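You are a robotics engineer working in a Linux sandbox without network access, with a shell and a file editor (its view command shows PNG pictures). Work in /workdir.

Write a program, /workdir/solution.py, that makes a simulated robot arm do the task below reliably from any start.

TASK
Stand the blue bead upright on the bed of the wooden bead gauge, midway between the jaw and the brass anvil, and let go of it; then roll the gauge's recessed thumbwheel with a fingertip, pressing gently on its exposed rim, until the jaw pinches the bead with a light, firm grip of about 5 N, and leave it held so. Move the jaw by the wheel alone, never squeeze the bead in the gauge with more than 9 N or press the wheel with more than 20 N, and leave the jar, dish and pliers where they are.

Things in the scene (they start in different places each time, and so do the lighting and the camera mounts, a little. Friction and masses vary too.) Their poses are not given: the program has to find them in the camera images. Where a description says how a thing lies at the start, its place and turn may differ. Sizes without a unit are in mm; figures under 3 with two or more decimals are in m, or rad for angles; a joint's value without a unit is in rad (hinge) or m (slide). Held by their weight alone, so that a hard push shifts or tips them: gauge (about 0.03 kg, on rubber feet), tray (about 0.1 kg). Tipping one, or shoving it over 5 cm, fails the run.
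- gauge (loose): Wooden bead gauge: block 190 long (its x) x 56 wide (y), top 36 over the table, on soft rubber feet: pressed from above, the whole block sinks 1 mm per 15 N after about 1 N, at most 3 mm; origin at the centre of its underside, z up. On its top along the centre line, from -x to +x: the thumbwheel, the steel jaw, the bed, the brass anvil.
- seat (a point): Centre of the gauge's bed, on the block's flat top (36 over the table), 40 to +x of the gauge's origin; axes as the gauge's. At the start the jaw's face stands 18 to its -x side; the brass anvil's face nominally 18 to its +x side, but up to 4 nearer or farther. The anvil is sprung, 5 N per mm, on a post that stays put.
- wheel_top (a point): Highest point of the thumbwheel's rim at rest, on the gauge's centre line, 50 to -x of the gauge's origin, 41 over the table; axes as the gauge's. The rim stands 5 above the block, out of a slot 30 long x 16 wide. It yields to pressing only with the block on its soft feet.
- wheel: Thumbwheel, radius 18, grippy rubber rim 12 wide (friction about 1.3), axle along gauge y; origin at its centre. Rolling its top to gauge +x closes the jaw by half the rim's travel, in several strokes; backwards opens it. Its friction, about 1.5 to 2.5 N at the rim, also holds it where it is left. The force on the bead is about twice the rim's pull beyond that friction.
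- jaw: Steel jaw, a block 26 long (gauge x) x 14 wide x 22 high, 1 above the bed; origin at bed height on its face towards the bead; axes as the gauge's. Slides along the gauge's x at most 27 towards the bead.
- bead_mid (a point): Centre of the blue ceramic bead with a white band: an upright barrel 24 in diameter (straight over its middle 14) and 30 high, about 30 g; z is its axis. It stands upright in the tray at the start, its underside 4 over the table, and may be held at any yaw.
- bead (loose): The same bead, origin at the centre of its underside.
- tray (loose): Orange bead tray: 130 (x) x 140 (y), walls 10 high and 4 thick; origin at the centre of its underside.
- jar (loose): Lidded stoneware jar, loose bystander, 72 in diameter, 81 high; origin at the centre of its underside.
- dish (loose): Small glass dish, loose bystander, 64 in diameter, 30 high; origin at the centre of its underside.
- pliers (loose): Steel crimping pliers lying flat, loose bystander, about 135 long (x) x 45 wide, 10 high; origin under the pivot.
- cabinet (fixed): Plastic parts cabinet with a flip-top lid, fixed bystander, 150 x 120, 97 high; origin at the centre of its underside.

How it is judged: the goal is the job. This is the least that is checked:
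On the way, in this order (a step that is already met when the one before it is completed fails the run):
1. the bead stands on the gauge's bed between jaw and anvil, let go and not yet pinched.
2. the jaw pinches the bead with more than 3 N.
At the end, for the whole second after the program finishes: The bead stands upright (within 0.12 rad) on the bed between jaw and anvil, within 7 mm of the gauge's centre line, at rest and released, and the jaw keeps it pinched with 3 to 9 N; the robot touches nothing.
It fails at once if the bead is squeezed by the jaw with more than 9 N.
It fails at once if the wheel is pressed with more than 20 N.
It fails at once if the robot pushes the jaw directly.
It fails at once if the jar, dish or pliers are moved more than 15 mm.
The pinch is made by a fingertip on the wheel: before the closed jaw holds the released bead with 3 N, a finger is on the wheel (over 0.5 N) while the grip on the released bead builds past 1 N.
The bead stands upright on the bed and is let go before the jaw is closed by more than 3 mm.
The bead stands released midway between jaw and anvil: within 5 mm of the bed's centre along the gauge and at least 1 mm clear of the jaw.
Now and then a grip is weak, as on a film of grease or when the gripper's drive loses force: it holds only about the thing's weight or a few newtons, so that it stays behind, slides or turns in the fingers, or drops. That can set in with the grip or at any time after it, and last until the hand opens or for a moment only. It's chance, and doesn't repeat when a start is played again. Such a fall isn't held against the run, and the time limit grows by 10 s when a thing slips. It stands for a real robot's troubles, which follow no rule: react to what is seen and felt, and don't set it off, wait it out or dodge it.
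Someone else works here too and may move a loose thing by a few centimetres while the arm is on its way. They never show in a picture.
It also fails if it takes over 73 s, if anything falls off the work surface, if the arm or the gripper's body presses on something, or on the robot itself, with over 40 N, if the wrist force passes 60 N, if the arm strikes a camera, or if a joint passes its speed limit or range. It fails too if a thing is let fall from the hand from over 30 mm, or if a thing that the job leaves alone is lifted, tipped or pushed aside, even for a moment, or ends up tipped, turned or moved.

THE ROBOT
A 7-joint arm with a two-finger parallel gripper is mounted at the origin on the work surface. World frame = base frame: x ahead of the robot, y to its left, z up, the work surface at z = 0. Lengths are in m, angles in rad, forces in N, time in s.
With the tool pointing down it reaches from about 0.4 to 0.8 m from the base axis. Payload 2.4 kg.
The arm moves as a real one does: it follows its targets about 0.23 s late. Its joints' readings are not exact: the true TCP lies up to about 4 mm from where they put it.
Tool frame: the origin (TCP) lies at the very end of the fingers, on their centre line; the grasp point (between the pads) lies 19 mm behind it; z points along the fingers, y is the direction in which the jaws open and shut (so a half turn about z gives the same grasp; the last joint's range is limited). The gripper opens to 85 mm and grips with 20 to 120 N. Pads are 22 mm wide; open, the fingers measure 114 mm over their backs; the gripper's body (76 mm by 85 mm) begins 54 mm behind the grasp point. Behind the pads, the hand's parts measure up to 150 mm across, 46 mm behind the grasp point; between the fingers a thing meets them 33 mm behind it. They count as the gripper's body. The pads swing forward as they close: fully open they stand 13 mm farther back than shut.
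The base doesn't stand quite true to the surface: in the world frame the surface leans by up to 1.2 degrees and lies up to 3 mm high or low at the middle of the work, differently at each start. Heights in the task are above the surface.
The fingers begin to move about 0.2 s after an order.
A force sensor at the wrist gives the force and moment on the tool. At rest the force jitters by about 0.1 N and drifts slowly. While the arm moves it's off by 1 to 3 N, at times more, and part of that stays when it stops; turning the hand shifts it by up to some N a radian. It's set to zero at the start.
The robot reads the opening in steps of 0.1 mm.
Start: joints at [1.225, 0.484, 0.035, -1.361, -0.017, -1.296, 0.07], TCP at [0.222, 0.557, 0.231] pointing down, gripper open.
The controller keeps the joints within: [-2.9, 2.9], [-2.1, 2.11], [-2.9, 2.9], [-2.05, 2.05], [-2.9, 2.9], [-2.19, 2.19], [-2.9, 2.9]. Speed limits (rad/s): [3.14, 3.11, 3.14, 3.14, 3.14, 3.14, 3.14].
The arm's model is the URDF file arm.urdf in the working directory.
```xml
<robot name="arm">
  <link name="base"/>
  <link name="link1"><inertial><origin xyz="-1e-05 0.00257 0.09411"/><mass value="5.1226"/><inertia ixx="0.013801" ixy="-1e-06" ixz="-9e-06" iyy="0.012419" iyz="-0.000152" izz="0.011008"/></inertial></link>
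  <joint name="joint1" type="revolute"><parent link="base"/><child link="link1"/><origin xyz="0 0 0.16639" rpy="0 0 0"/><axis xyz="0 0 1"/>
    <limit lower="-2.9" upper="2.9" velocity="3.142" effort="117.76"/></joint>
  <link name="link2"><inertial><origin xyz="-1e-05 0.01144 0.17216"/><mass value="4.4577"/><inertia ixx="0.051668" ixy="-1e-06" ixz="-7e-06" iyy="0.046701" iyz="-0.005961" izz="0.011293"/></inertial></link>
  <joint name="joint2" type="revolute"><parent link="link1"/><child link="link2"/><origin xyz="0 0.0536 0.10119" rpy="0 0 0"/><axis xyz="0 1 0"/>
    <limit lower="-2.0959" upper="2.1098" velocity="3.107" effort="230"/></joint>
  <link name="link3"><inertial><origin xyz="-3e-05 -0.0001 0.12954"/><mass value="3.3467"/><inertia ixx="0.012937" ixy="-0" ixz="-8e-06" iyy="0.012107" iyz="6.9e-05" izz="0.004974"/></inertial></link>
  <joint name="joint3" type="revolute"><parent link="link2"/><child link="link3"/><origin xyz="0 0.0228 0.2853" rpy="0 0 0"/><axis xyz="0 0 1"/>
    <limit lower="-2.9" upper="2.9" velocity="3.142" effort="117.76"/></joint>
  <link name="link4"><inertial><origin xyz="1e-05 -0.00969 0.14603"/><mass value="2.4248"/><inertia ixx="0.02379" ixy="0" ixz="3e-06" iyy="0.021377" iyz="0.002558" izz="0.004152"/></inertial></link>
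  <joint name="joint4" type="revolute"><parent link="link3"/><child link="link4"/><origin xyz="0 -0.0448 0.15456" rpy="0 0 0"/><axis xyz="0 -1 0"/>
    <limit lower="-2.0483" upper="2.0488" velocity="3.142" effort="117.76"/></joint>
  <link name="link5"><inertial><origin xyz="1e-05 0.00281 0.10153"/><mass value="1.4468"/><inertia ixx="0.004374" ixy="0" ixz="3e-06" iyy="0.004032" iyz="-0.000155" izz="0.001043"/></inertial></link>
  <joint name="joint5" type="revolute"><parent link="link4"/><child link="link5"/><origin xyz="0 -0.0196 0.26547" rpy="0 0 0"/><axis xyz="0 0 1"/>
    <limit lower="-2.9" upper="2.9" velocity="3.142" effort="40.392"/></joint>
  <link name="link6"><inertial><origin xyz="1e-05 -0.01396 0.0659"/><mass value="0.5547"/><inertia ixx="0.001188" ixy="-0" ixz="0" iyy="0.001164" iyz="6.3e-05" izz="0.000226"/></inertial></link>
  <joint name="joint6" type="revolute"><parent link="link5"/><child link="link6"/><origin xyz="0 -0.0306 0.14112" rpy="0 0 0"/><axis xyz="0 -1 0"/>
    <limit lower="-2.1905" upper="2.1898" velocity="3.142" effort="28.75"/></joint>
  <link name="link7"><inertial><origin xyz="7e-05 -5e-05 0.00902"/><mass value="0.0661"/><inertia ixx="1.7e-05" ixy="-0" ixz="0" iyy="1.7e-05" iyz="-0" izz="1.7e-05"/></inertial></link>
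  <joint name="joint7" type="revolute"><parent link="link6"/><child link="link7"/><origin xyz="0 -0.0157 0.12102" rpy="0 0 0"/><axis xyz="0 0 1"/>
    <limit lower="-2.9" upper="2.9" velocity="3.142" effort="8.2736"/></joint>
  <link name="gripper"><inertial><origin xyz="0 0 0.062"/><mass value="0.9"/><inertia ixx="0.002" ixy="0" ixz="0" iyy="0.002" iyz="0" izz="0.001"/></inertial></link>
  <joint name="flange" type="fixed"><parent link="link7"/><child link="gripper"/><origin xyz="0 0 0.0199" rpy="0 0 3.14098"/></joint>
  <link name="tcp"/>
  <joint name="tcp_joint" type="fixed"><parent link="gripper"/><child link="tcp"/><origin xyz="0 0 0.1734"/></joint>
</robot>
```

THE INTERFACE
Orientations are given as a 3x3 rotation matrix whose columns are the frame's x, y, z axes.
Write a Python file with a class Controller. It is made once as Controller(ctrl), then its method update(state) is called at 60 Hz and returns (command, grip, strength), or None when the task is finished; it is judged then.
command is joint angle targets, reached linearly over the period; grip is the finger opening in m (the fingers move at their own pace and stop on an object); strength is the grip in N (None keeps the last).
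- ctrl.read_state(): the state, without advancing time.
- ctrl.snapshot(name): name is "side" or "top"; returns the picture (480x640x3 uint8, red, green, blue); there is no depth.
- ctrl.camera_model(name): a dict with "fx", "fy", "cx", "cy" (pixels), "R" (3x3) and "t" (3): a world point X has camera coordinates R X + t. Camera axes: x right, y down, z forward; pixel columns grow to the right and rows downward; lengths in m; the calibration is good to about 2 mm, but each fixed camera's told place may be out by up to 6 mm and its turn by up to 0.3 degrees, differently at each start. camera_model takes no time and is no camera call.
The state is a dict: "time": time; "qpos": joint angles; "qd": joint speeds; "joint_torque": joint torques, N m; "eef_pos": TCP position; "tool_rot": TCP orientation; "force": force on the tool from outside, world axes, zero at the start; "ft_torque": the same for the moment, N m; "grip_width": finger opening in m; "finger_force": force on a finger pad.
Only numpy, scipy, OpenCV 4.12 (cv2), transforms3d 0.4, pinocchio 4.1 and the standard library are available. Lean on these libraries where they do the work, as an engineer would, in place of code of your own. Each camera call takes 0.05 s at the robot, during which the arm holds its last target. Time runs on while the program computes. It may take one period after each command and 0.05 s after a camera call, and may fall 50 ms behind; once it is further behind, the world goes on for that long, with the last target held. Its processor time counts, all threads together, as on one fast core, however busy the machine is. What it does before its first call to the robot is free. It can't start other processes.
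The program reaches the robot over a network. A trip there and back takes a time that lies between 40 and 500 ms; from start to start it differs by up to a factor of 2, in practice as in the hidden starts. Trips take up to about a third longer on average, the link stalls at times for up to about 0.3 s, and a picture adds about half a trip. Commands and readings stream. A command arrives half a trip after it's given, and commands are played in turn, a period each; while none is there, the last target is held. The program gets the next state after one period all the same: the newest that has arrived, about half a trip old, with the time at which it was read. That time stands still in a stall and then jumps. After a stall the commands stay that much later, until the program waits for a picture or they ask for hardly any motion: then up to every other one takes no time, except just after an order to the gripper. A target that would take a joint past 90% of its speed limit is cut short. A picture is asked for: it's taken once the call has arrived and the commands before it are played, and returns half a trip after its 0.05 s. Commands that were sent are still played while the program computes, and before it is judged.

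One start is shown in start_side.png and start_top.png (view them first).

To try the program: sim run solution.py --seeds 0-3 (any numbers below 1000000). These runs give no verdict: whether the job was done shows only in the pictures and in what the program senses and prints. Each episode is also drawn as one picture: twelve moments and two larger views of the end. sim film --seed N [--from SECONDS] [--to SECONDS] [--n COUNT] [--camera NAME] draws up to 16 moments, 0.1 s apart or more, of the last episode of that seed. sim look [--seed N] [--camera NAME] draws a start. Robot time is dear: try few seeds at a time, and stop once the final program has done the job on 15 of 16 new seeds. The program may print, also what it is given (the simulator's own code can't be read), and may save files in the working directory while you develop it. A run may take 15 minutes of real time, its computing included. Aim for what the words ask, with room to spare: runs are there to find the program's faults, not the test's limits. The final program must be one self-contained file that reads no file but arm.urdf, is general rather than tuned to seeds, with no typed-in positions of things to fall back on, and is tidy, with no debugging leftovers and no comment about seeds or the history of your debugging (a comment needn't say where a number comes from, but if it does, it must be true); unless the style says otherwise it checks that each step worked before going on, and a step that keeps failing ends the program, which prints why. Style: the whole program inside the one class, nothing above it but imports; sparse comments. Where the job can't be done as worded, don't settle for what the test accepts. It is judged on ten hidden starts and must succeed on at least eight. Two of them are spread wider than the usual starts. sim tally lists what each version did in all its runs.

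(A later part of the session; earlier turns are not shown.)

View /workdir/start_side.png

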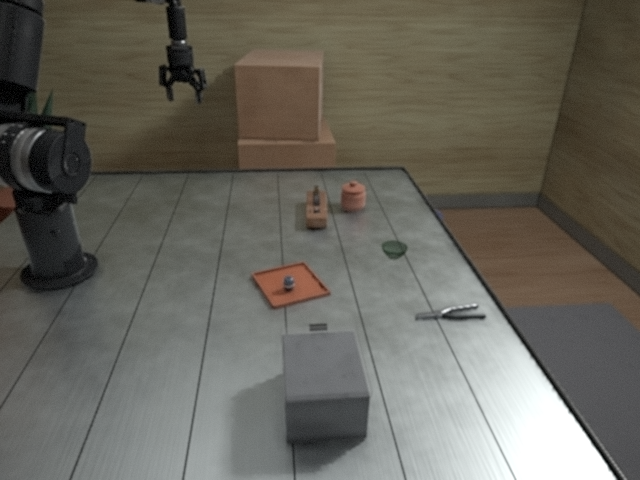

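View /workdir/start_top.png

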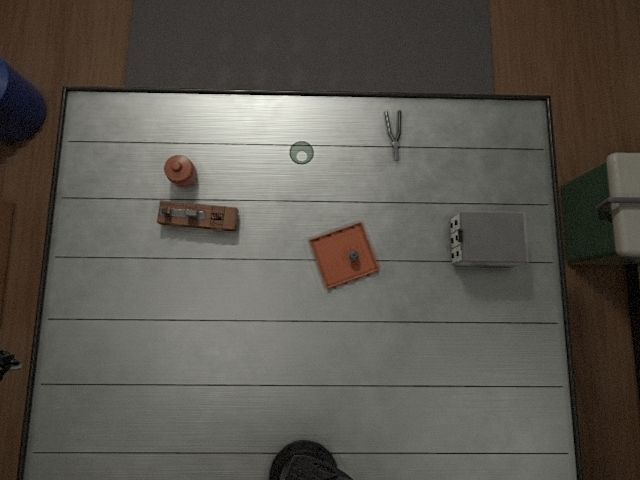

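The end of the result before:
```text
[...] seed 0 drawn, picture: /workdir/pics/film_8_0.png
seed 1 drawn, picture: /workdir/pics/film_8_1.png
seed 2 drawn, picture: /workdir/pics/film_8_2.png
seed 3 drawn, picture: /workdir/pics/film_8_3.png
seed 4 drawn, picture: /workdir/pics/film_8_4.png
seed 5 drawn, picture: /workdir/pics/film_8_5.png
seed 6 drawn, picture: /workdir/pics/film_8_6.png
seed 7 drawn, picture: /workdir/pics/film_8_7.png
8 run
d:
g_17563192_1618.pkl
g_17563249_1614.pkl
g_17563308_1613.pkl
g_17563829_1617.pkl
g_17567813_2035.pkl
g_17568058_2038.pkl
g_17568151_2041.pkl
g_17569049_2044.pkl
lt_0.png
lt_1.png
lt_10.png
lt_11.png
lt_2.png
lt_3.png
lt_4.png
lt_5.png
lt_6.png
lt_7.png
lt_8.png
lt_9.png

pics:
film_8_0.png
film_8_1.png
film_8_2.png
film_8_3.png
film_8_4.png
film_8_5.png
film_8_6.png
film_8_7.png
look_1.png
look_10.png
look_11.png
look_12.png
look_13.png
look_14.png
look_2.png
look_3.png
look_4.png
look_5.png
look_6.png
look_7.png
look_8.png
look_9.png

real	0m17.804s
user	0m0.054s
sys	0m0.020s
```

```bash
cd /workdir; cat > v0.py <<'E'
import pickle,glob,cv2,numpy as np
D=[pickle.load(open(f,'rb')) for f in sorted(glob.glob('d/g_*.pkl'))]
rows=[]
for d in D[:8]:
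    im=d['side'][1][0]
    a=im[130:400,200:500]
    f=cv2.GaussianBlur(a.astype(np.float32),(0,0),0.7)+5
    c=np.log(f[...,0]/f[...,2])
    c=np.clip(128+c*140,0,255).astype(np.uint8)
    rows.append(np.vstack([a[...,::-1],cv2.cvtColor(c,8)]))
cv2.imwrite('/tmp/z.png',cv2.resize(np.vstack([np.hstack(rows[:4]),np.hstack(rows[4:])]),None,fx=1.5,fy=1.5,interpolation=cv2.INTER_CUBIC))
E
python3 v0.py
```

View /tmp/z.png

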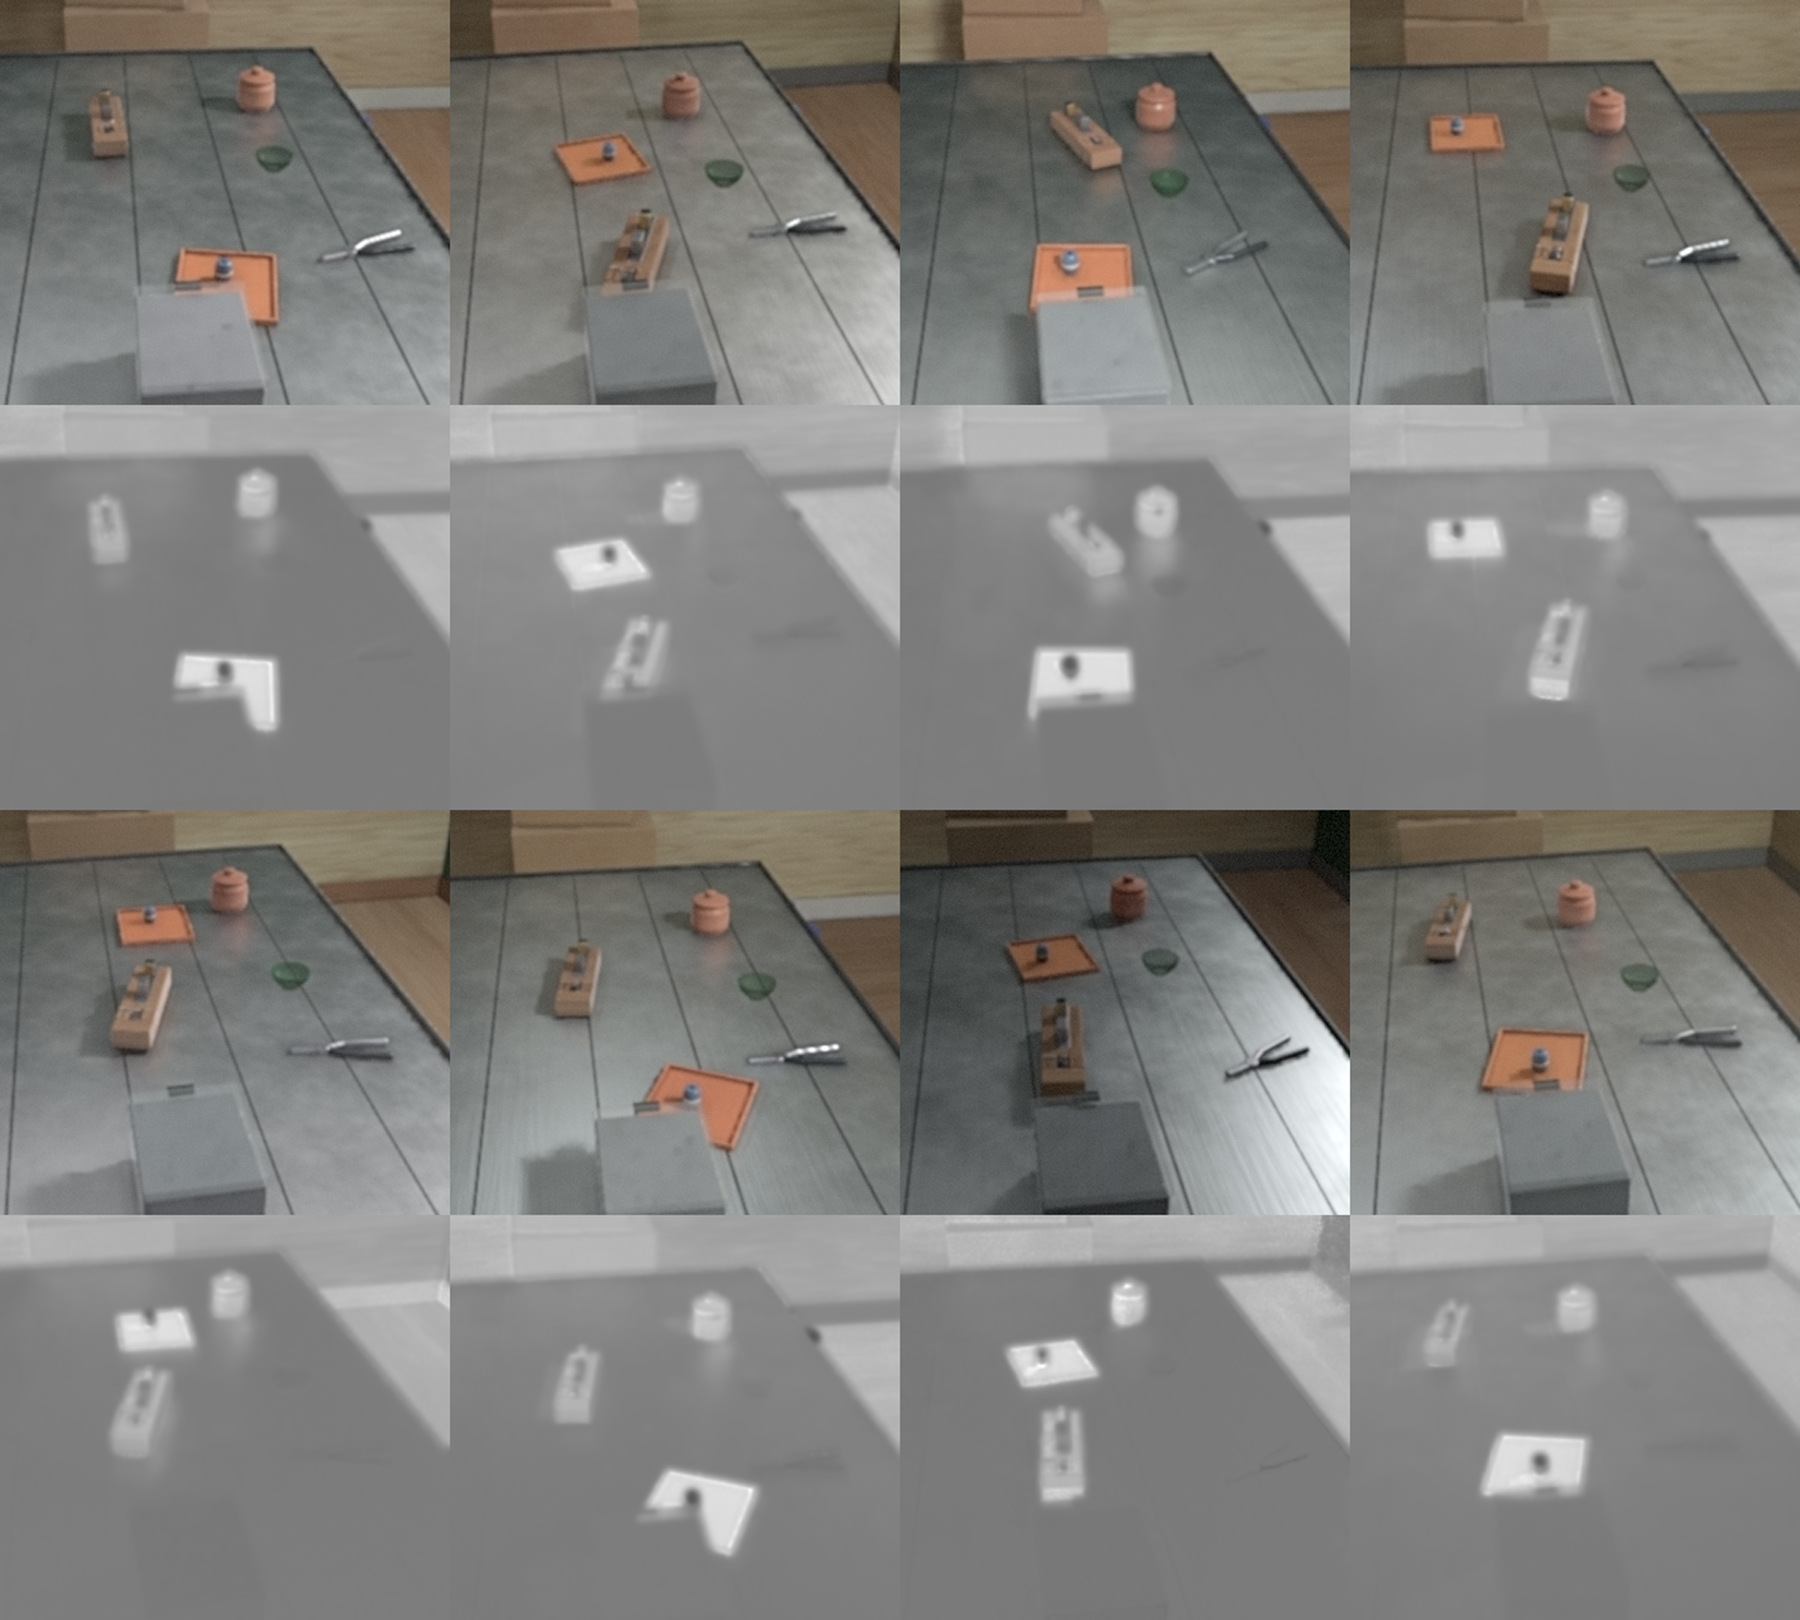

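```bash
cd /workdir; cat > v1.py <<'E'
import pickle,glob,cv2,numpy as np
D=[pickle.load(open(f,'rb')) for f in sorted(glob.glob('d/g_*.pkl'))]
def proj(m,P):
    c=P@np.array(m['R']).T+m['t']
    return np.stack([m['fx']*c[...,0]/c[...,2]+m['cx'],m['fy']*c[...,1]/c[...,2]+m['cy']],-1)
def samp(m,im,P):
    u=proj(m,P).astype(np.float32); return cv2.remap(im,u[...,0],u[...,1],cv2.INTER_CUBIC)
rows=[]
for d in D:
    m,im=d['top']; im=im[0].astype(np.float32)
    X,Y=np.meshgrid(np.arange(.25,.9,.002),np.arange(-.45,.5,.002),indexing='ij')
    r=samp(m,im,np.stack([X,Y,0*X+.036],-1))+5
    c=np.log(r[...,0]/r[...,2]); c-=np.median(c)
    cs,_=cv2.findContours((c>.35).astype(np.uint8),cv2.RETR_EXTERNAL,cv2.CHAIN_APPROX_NONE)
    for k in cs:
        (u,v),(w,h),a=cv2.minAreaRect(k)
        if 85<max(w,h)<110 and 22<min(w,h)<40:
            if w<h:a-=90
            a=np.radians(a); ex=np.array([np.sin(a),np.cos(a),0]); 
            if ex[1]<0: ex=-ex
            ey=np.cross([0,0,1],ex); o=np.array([.25+v*.002,-.45+u*.002,.036])
            print(o,w*2,h*2,np.degrees(np.arctan2(ex[1],ex[0])))
            A,B=np.meshgrid(np.arange(-.11,.11,.00025),np.arange(.04,-.04,-.00025))
            g=samp(m,im,o+A[...,None]*ex+B[...,None]*ey)
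            g=np.clip(g*1.6,0,255).astype(np.uint8)[...,::-1].copy()
            for x in range(-100,101,10): cv2.line(g,(440+x*4,0),(440+x*4,20 if x%50==0 else 10),(0,0,255))
            rows.append(g)
cv2.imwrite('/tmp/z.png',np.vstack([np.hstack(rows[i:i+2]) for i in range(0,8,2)]))
E
python3 v1.py
```

View /tmp/z.png

View /workdir/pics/film_8_0.png

```text
[0.45859937 0.20631274 0.036     ] 52.64875793457031 185.9607696533203 92.9356689453125
[ 0.53383633 -0.05532379  0.036     ] 185.40774536132812 55.12122344970703 72.64597702026367
[ 0.54118845 -0.16424841  0.036     ] 185.25662231445312 55.02800369262695 85.54439687728882
[0.45238461 0.2319231  0.036     ] 191.40931701660156 53.34358215332031 78.69006729125977
/workdir/v1.py:13: RuntimeWarning: invalid value encountered in log
  c=np.log(r[...,0]/r[...,2]); c-=np.median(c)
Traceback (most recent call last):
  File "/workdir/v1.py", line 28, in <module>
    cv2.imwrite('/tmp/z.png',np.vstack([np.hstack(rows[i:i+2]) for i in range(0,8,2)]))
                                        ~~~~~~~~~^^^^^^^^^^^^^
ValueError: need at least one array to concatenate
```

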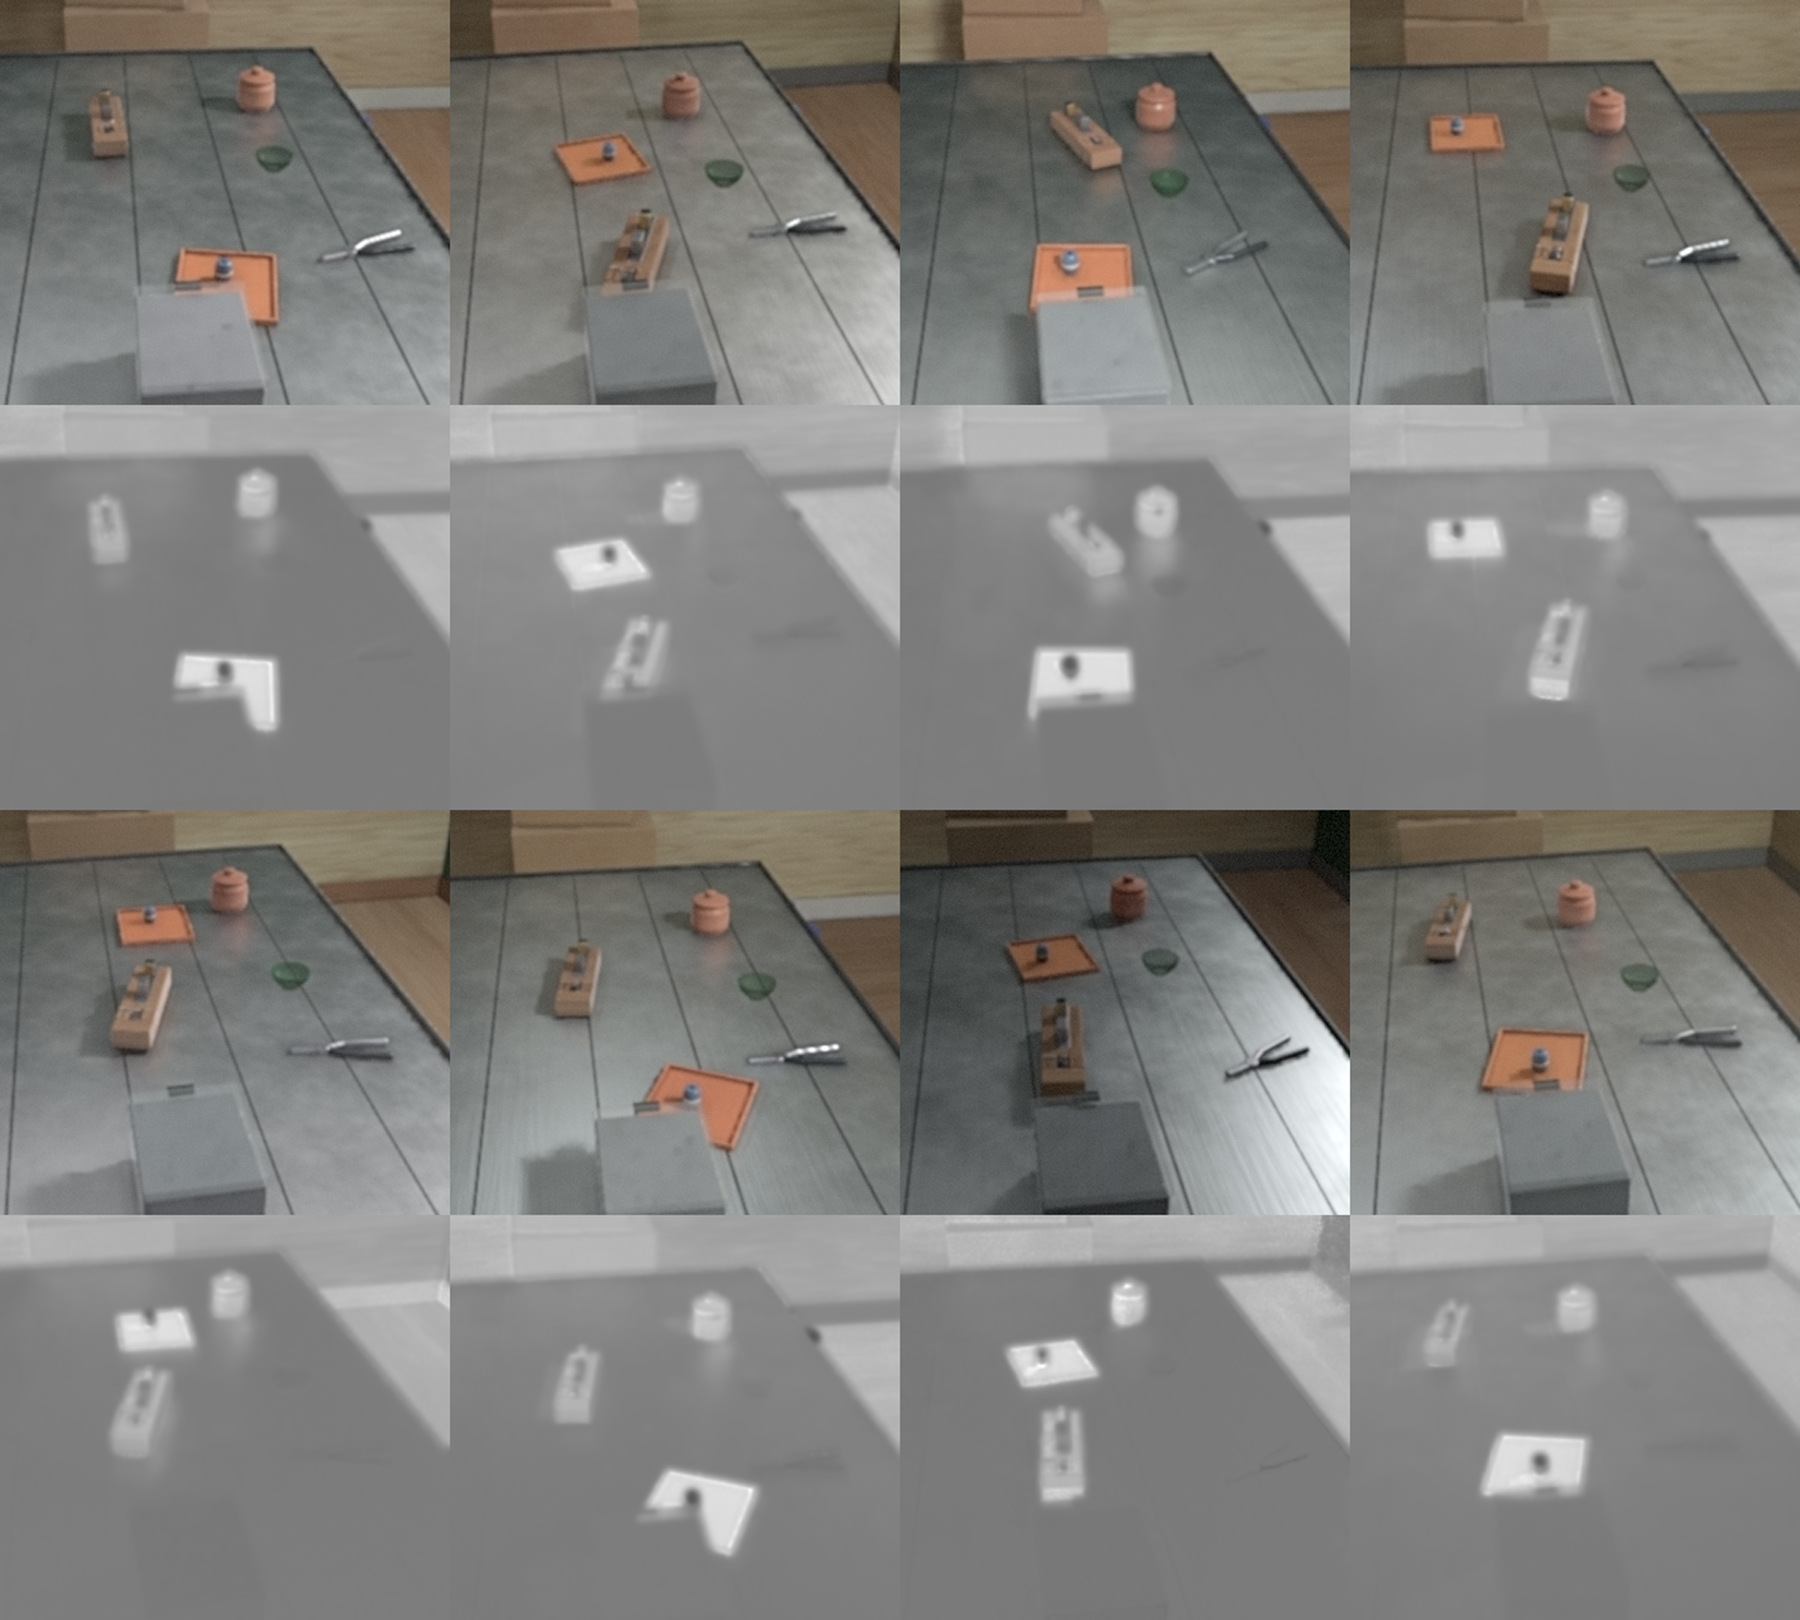

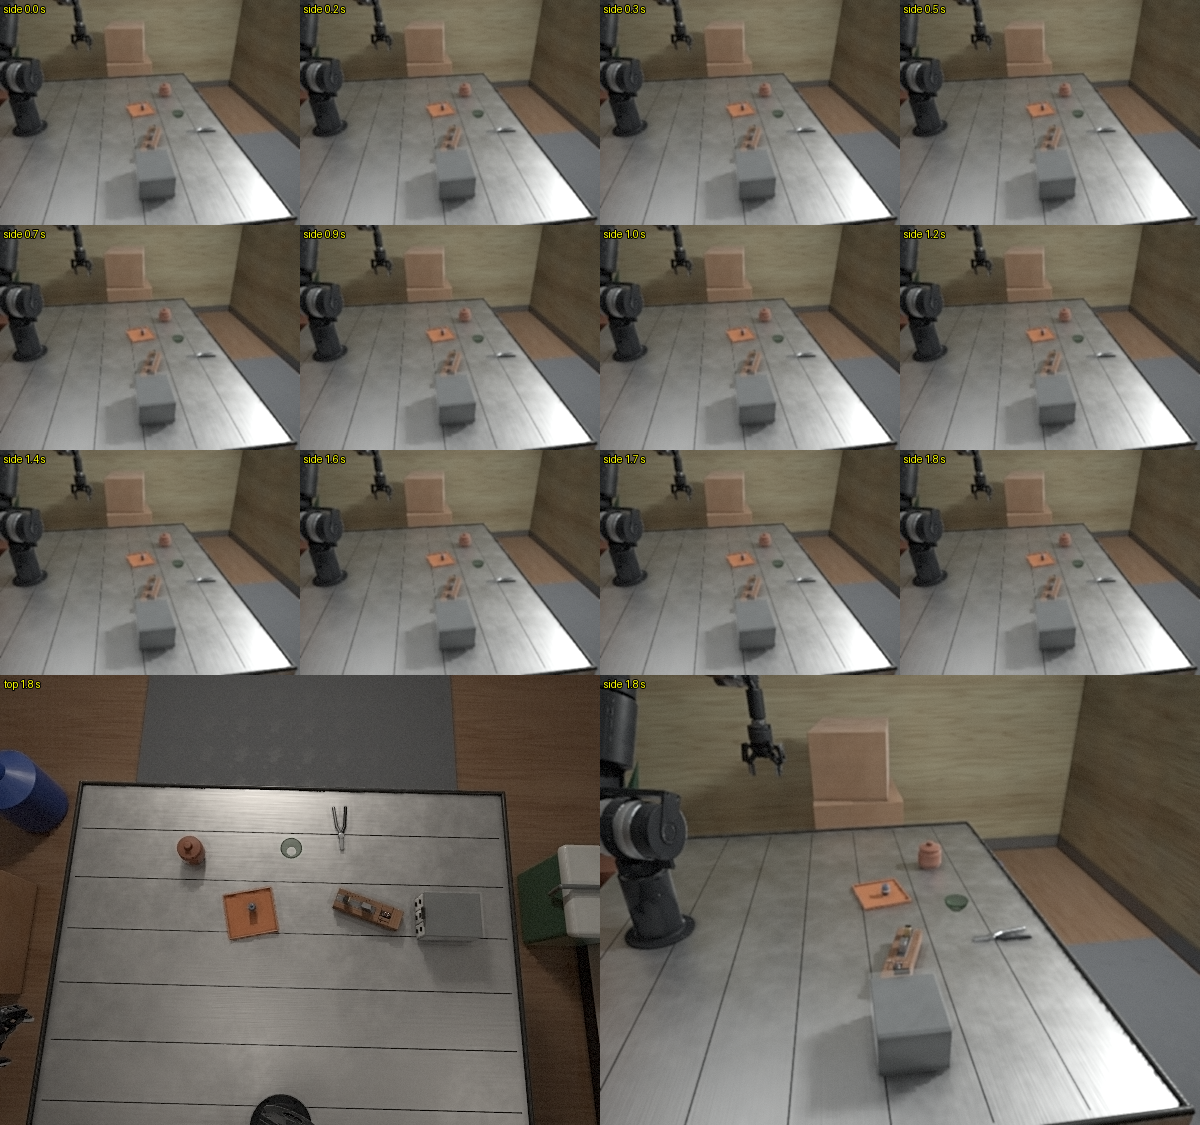

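```bash
cd /workdir; sed -i 's/r=samp(m,im,np.stack(\[X,Y,0\*X+.036\],-1))+5/r=np.maximum(samp(m,im,np.stack([X,Y,0*X+.036],-1)),0)+5/; s/c>.35/c>.28/' v1.py; python3 v1.py
```

View /tmp/z.png

```text
[0.45845837 0.20602759 0.036     ] 55.54011535644531 186.78408813476562 93.43363189697266
[ 0.56556601 -0.22507253  0.036     ] 190.26785278320312 63.02406311035156 70.60218811035156
[0.59229999 0.1851001  0.036     ] 61.98064422607422 189.10423278808594 108.43495178222656
[ 0.60851807 -0.14149036  0.036     ] 190.5928497314453 65.54167175292969 73.1416015625
[ 0.53212848 -0.05523853  0.036     ] 188.1170654296875 58.81053161621094 73.30075645446777
[0.48889529 0.07779327 0.036     ] 187.582275390625 57.08070373535156 81.57303142547607
[ 0.54110962 -0.16498184  0.036     ] 188.19320678710938 58.833953857421875 85.36453676223755
[0.45280722 0.2321723  0.036     ] 195.9600372314453 57.55985641479492 77.96940422058105
```

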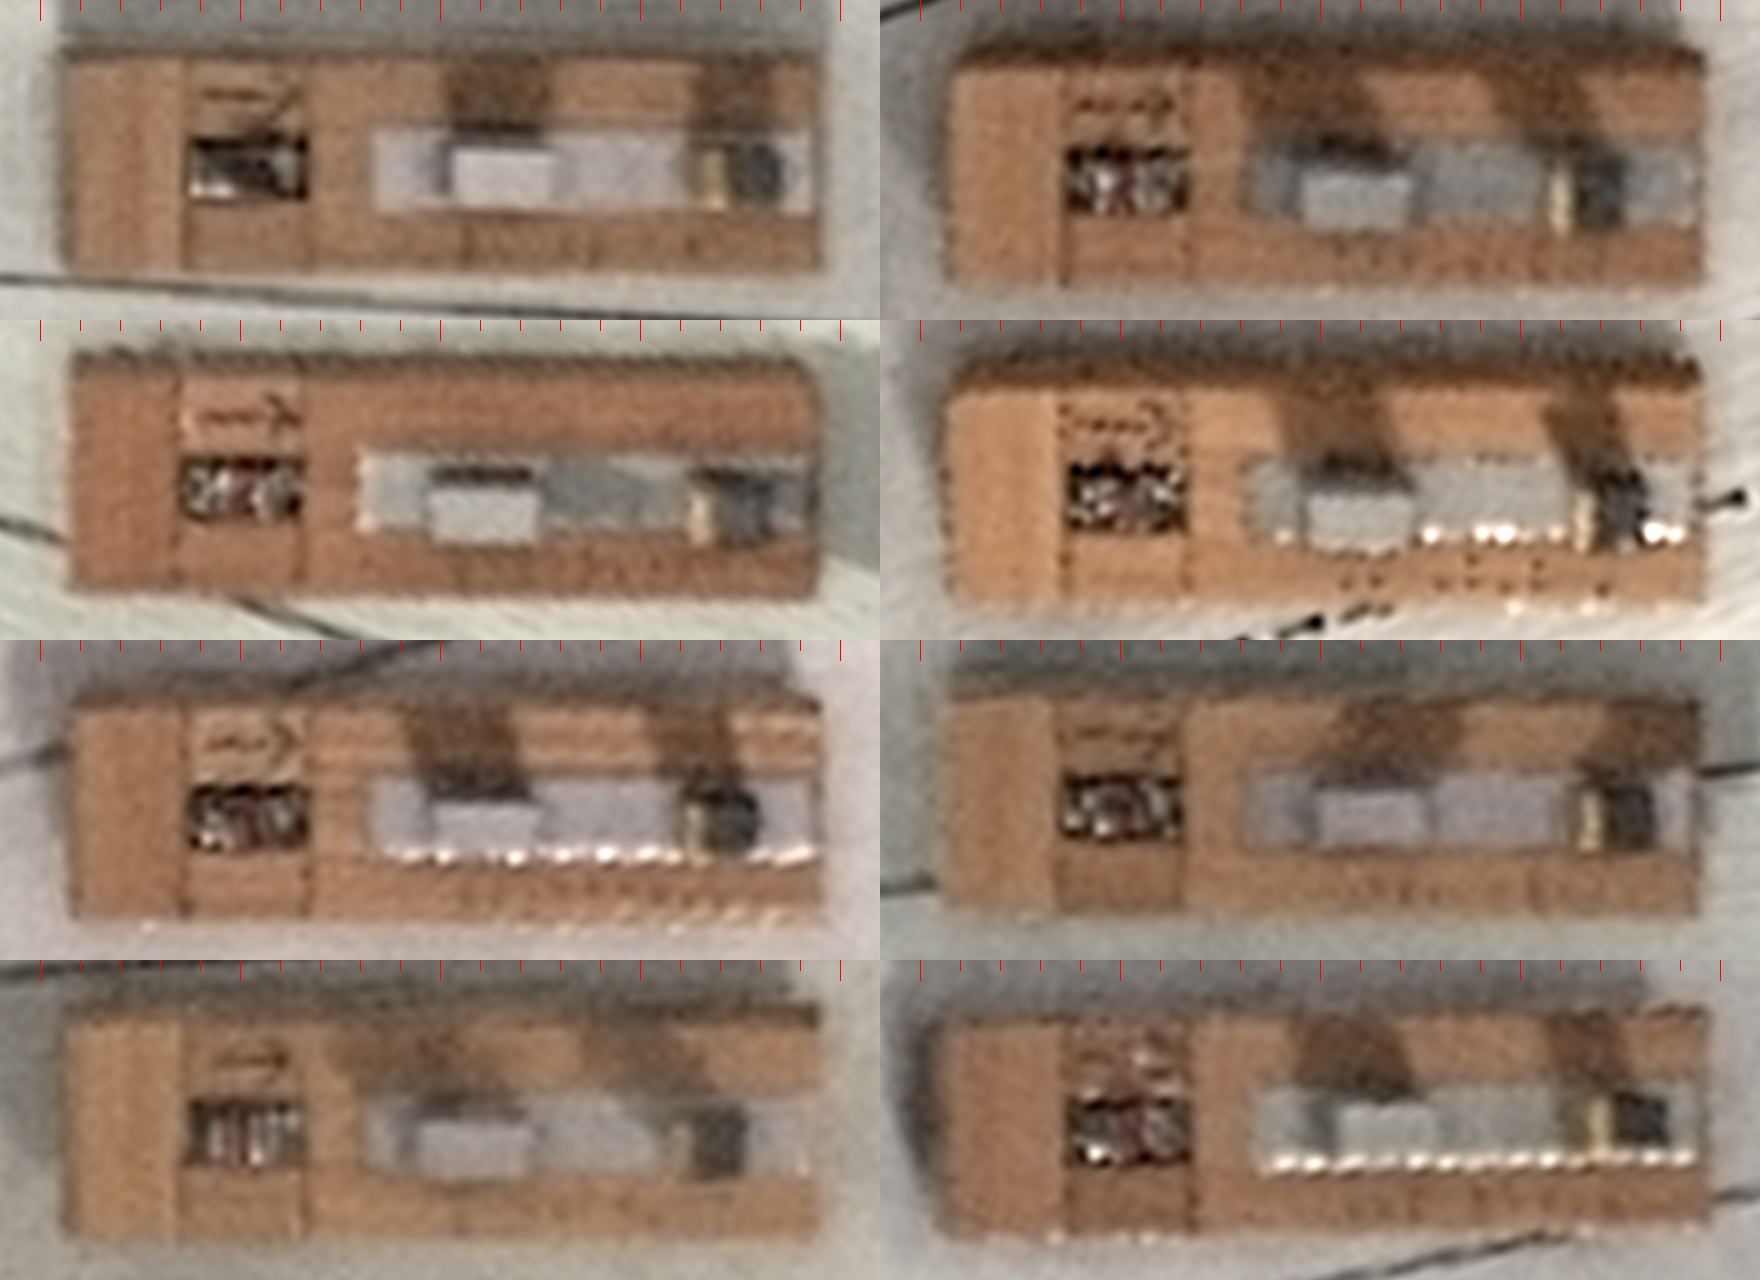

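```bash
cd /workdir; cat > exp1.py <<'E'
import numpy as np, cv2, pickle, pinocchio as pin
from scipy.spatial.transform import Rotation as Rot
class Controller:
    def __init__(s, ctrl):
        s.c=ctrl; s.m=pin.buildModelFromUrdf('arm.urdf'); s.d=s.m.createData(); s.f=s.m.getFrameId('tcp')
        s.g=s.run(); s.log=[]; s.pics=[]; s.grip=.085; s.str=40; s.tag=''
        s.cam={k:ctrl.camera_model(k) for k in('top','side')}
    def update(s, st):
        s.s=st
        try: next(s.g)
        except StopIteration:
            pickle.dump((s.log,s.pics,s.cam),open('d/exp1.pkl','wb')); return None
        s.log.append(dict(st,p=s.p.copy(),qc=s.q.copy(),tag=s.tag,gc=s.grip))
        return s.q,s.grip,s.str
    def ik(s,p,R):
        q=s.q.copy(); k=[0,1,3,4,5,6]
        for _ in range(5):
            J=pin.computeFrameJacobian(s.m,s.d,q,s.f,pin.LOCAL_WORLD_ALIGNED); M=pin.updateFramePlacement(s.m,s.d,s.f)
            pin.framesForwardKinematics(s.m,s.d,q); M=s.d.oMf[s.f]
            e=np.r_[p-M.translation,pin.log3(R@M.rotation.T)]
            if np.abs(e).max()<1e-7: break
            q[k]+=np.linalg.solve(J[:,k],e)
        s.q,s.p,s.R=q,np.array(p,float),R
    def move(s,p,R,T,lin=False):
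        p0,R0=s.p,s.R; w=pin.log3(R@R0.T); n=int(T*60)
        for i in range(1,n+1):
            u=i/n; u=u if lin else u**3*(10-15*u+6*u*u)
            s.ik(p0+u*(np.array(p)-p0),pin.exp3(u*w)@R0); yield
    def wait(s,T):
        for _ in range(int(T*60)): yield
    def pic(s,tag):
        s.pics.append((tag,s.c.snapshot('top'),s.c.snapshot('side'),s.c.read_state()))
    def down(s,yaw,tilt=0):
        x=np.array([np.cos(yaw),np.sin(yaw),0]); R=np.c_[x,np.cross([0,0,-1],x),[0,0,-1]]
        return pin.exp3(tilt*np.cross([0,0,1],x))@R
    def samp(s,im,z):
        m=s.cam['top']; X,Y=np.meshgrid(np.arange(.25,.9,.002),np.arange(-.45,.5,.002),indexing='ij')
        c=np.stack([X,Y,0*X+z],-1)@np.array(m['R']).T+m['t']
        r=cv2.remap(im.astype(np.float32),(m['fx']*c[...,0]/c[...,2]+m['cx']).astype('f'),(m['fy']*c[...,1]/c[...,2]+m['cy']).astype('f'),1)+5
        c=np.log(r[...,0]/r[...,2]); return c-np.median(c)
    def see(s):
        im=s.pics[-1][1]
        c=s.samp(im,.036)
        for k in cv2.findContours((c>.28).astype(np.uint8),0,1)[0]:
            (u,v),(w,h),a=cv2.minAreaRect(k)
            if 85<max(w,h)<110 and 22<min(w,h)<40:
                if w<h:a-=90
                a=np.radians(a); ex=np.array([np.sin(a),np.cos(a),0]); ex*=np.sign(ex[1]); o=np.array([.25+v*.002,-.45+u*.002,.036])
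        c=s.samp(im,.022)
        for k in cv2.findContours((c>.28).astype(np.uint8),0,1)[0]:
            (u,v),(w,h),a=cv2.minAreaRect(k)
            if min(w,h)>55 and max(w,h)<80:
                mk=np.zeros(c.shape,np.uint8); cv2.fillPoly(mk,[k],1); mk=cv2.erode(mk,np.ones((7,7)))
                i,j=np.nonzero((mk>0)&(c<.3)); b=np.array([.25+i.mean()*.002,-.45+j.mean()*.002,.019])
        print(o,ex,b); return o,ex,b
    def run(s):
        s.q=np.array(s.s['qpos']); s.p=np.array(s.s['eef_pos']); s.R=np.array(s.s['tool_rot'])
        s.pic('start'); o,ex,b=s.see(); yaw=np.arctan2(ex[1],ex[0]); Z=np.array([0,0,1.])
        s.tag='go'; s.grip=.06
        yield from s.move(b+.1*Z,s.down(yaw-np.pi/2),2.2); yield from s.wait(.6); s.pic('hover')
        s.tag='desc'; yield from s.move(b+.0*Z,s.R,1.0); yield from s.wait(.6); s.pic('around')
        s.tag='c1'; s.grip=0; s.str=20; yield from s.wait(1.2); s.grip=.045; yield from s.wait(.6)
        s.tag='turn'; yield from s.move(s.p,s.down(yaw),1.2); yield from s.wait(.6); s.pic('turned')
        s.tag='touch'; f0=s.s['force'][2]
        for i in range(400):
            s.ik(s.p-Z*.006/60,s.R); yield
            if s.s['force'][2]-f0>4: break
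        zt=s.s['eef_pos'][2]; print('touch',zt); yield from s.wait(.6)
        s.tag='up'; yield from s.move(np.r_[s.p[:2],zt+.006],s.R,.4)
        s.tag='c2'; s.grip=0; s.str=40; yield from s.wait(1.2)
        s.tag='carry'; yield from s.move(s.p+.08*Z,s.R,.8)
        seat=o+.04*ex
        yield from s.move(seat+.05*Z,s.down(yaw,.75),2); yield from s.wait(.6); s.pic('show')
        yield from s.move(seat+.05*Z,s.down(yaw),1.2); yield from s.wait(.6); s.pic('vert')
        for v,L in((.002,.004),(.006,.012),(.015,.015)):
            for d in(ex,-ex,-Z,Z):
                s.tag='air'; yield from s.move(s.p+d*L*(.5 if d[2] else 1),s.R,L/v*(.5 if d[2] else 1),True); s.tag='rest'; yield from s.wait(.6)
E
sim run exp1.py --seeds 0; cat > plot.py <<'E'
import numpy as np,cv2
def plot(t,panels,fn='/tmp/p.png',W=1800,H=220,tags=None):
    out=[]; t=np.array(t); X=lambda v:(60+(v-t[0])/(t[-1]-t[0])*(W-70))
    for name,Y in panels:
        Y=np.array(Y,float).reshape(len(t),-1); im=np.full((H,W,3),255,np.uint8); lo,hi=np.nanmin(Y),np.nanmax(Y)+1e-9
        f=lambda y:H-15-(y-lo)/(hi-lo)*(H-30)
        st=10**np.floor(np.log10((hi-lo)/3)); st*=1 if (hi-lo)/st<9 else 2 if (hi-lo)/st<18 else 5
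        for y in np.arange(np.ceil(lo/st)*st,hi,st): cv2.line(im,(60,int(f(y))),(W,int(f(y))),(225,)*3); cv2.putText(im,'%.4g'%y,(0,int(f(y))+4),0,.4,(0,0,0))
        for x in np.arange(np.ceil(t[0]),t[-1]): cv2.line(im,(int(X(x)),0),(int(X(x)),H),(225,)*3); cv2.putText(im,'%d'%x,(int(X(x)),H-2),0,.35,(0,0,0))
        for k in range(Y.shape[1]): cv2.polylines(im,[(np.c_[X(t),f(np.nan_to_num(Y[:,k]))]*16).astype(np.int32)],False,[(0,0,255),(0,160,0),(255,0,0),(0,0,0),(200,0,200),(0,160,200),(200,160,0)][k],1,cv2.LINE_AA,4)
        cv2.putText(im,name,(70,14),0,.5,(0,0,0))
        if tags is not None and not out:
            for i in range(1,len(t)):
                if tags[i]!=tags[i-1]: cv2.putText(im,str(tags[i]),(int(X(t[i])),30+12*(i%3)),0,.4,(120,0,120))
        out.append(im)
    cv2.imwrite(fn,np.vstack(out))
E
cat > a1.py <<'E'
import pickle,numpy as np,cv2
from plot import plot
L,P,C=pickle.load(open('d/exp1.pkl','rb')); g=lambda k:np.array([l[k] for l in L]); t=g('time')
plot(t,[('F',g('force')),('M',g('ft_torque')),('p',g('eef_pos')),('err mm',np.clip((g('eef_pos')-g('p'))*1e3,-3,3)),('grip',np.c_[g('grip_width'),g('gc')]),('ff',g('finger_force'))],tags=g('tag'))
cv2.imwrite('/tmp/z.png',np.vstack([np.hstack([cv2.resize(p[k][100:340,200:500,::-1],None,fx=1.3,fy=1.3) for p in P[1:]]) for k in(1,2)]))
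E
python3 a1.py
```

View /tmp/p.png

View /tmp/z.png

```text
seed 0: ran (43.01 s, 0.12 s of it while the program computed)
  peaks (forces smoothed over 0.04 s; joint_speed as a share of its limit): {'wrist_N': 18.25, 'joint_speed': 0.68}
  printed:
    [ 0.56540506 -0.22454564  0.036     ] [0.33108771 0.94359998 0.        ] [0.57195294 0.10077647 0.019     ]
    touch 0.0057227248585243265
seed 0 drawn, picture: /workdir/pics/film_9_0.png
1 run
```

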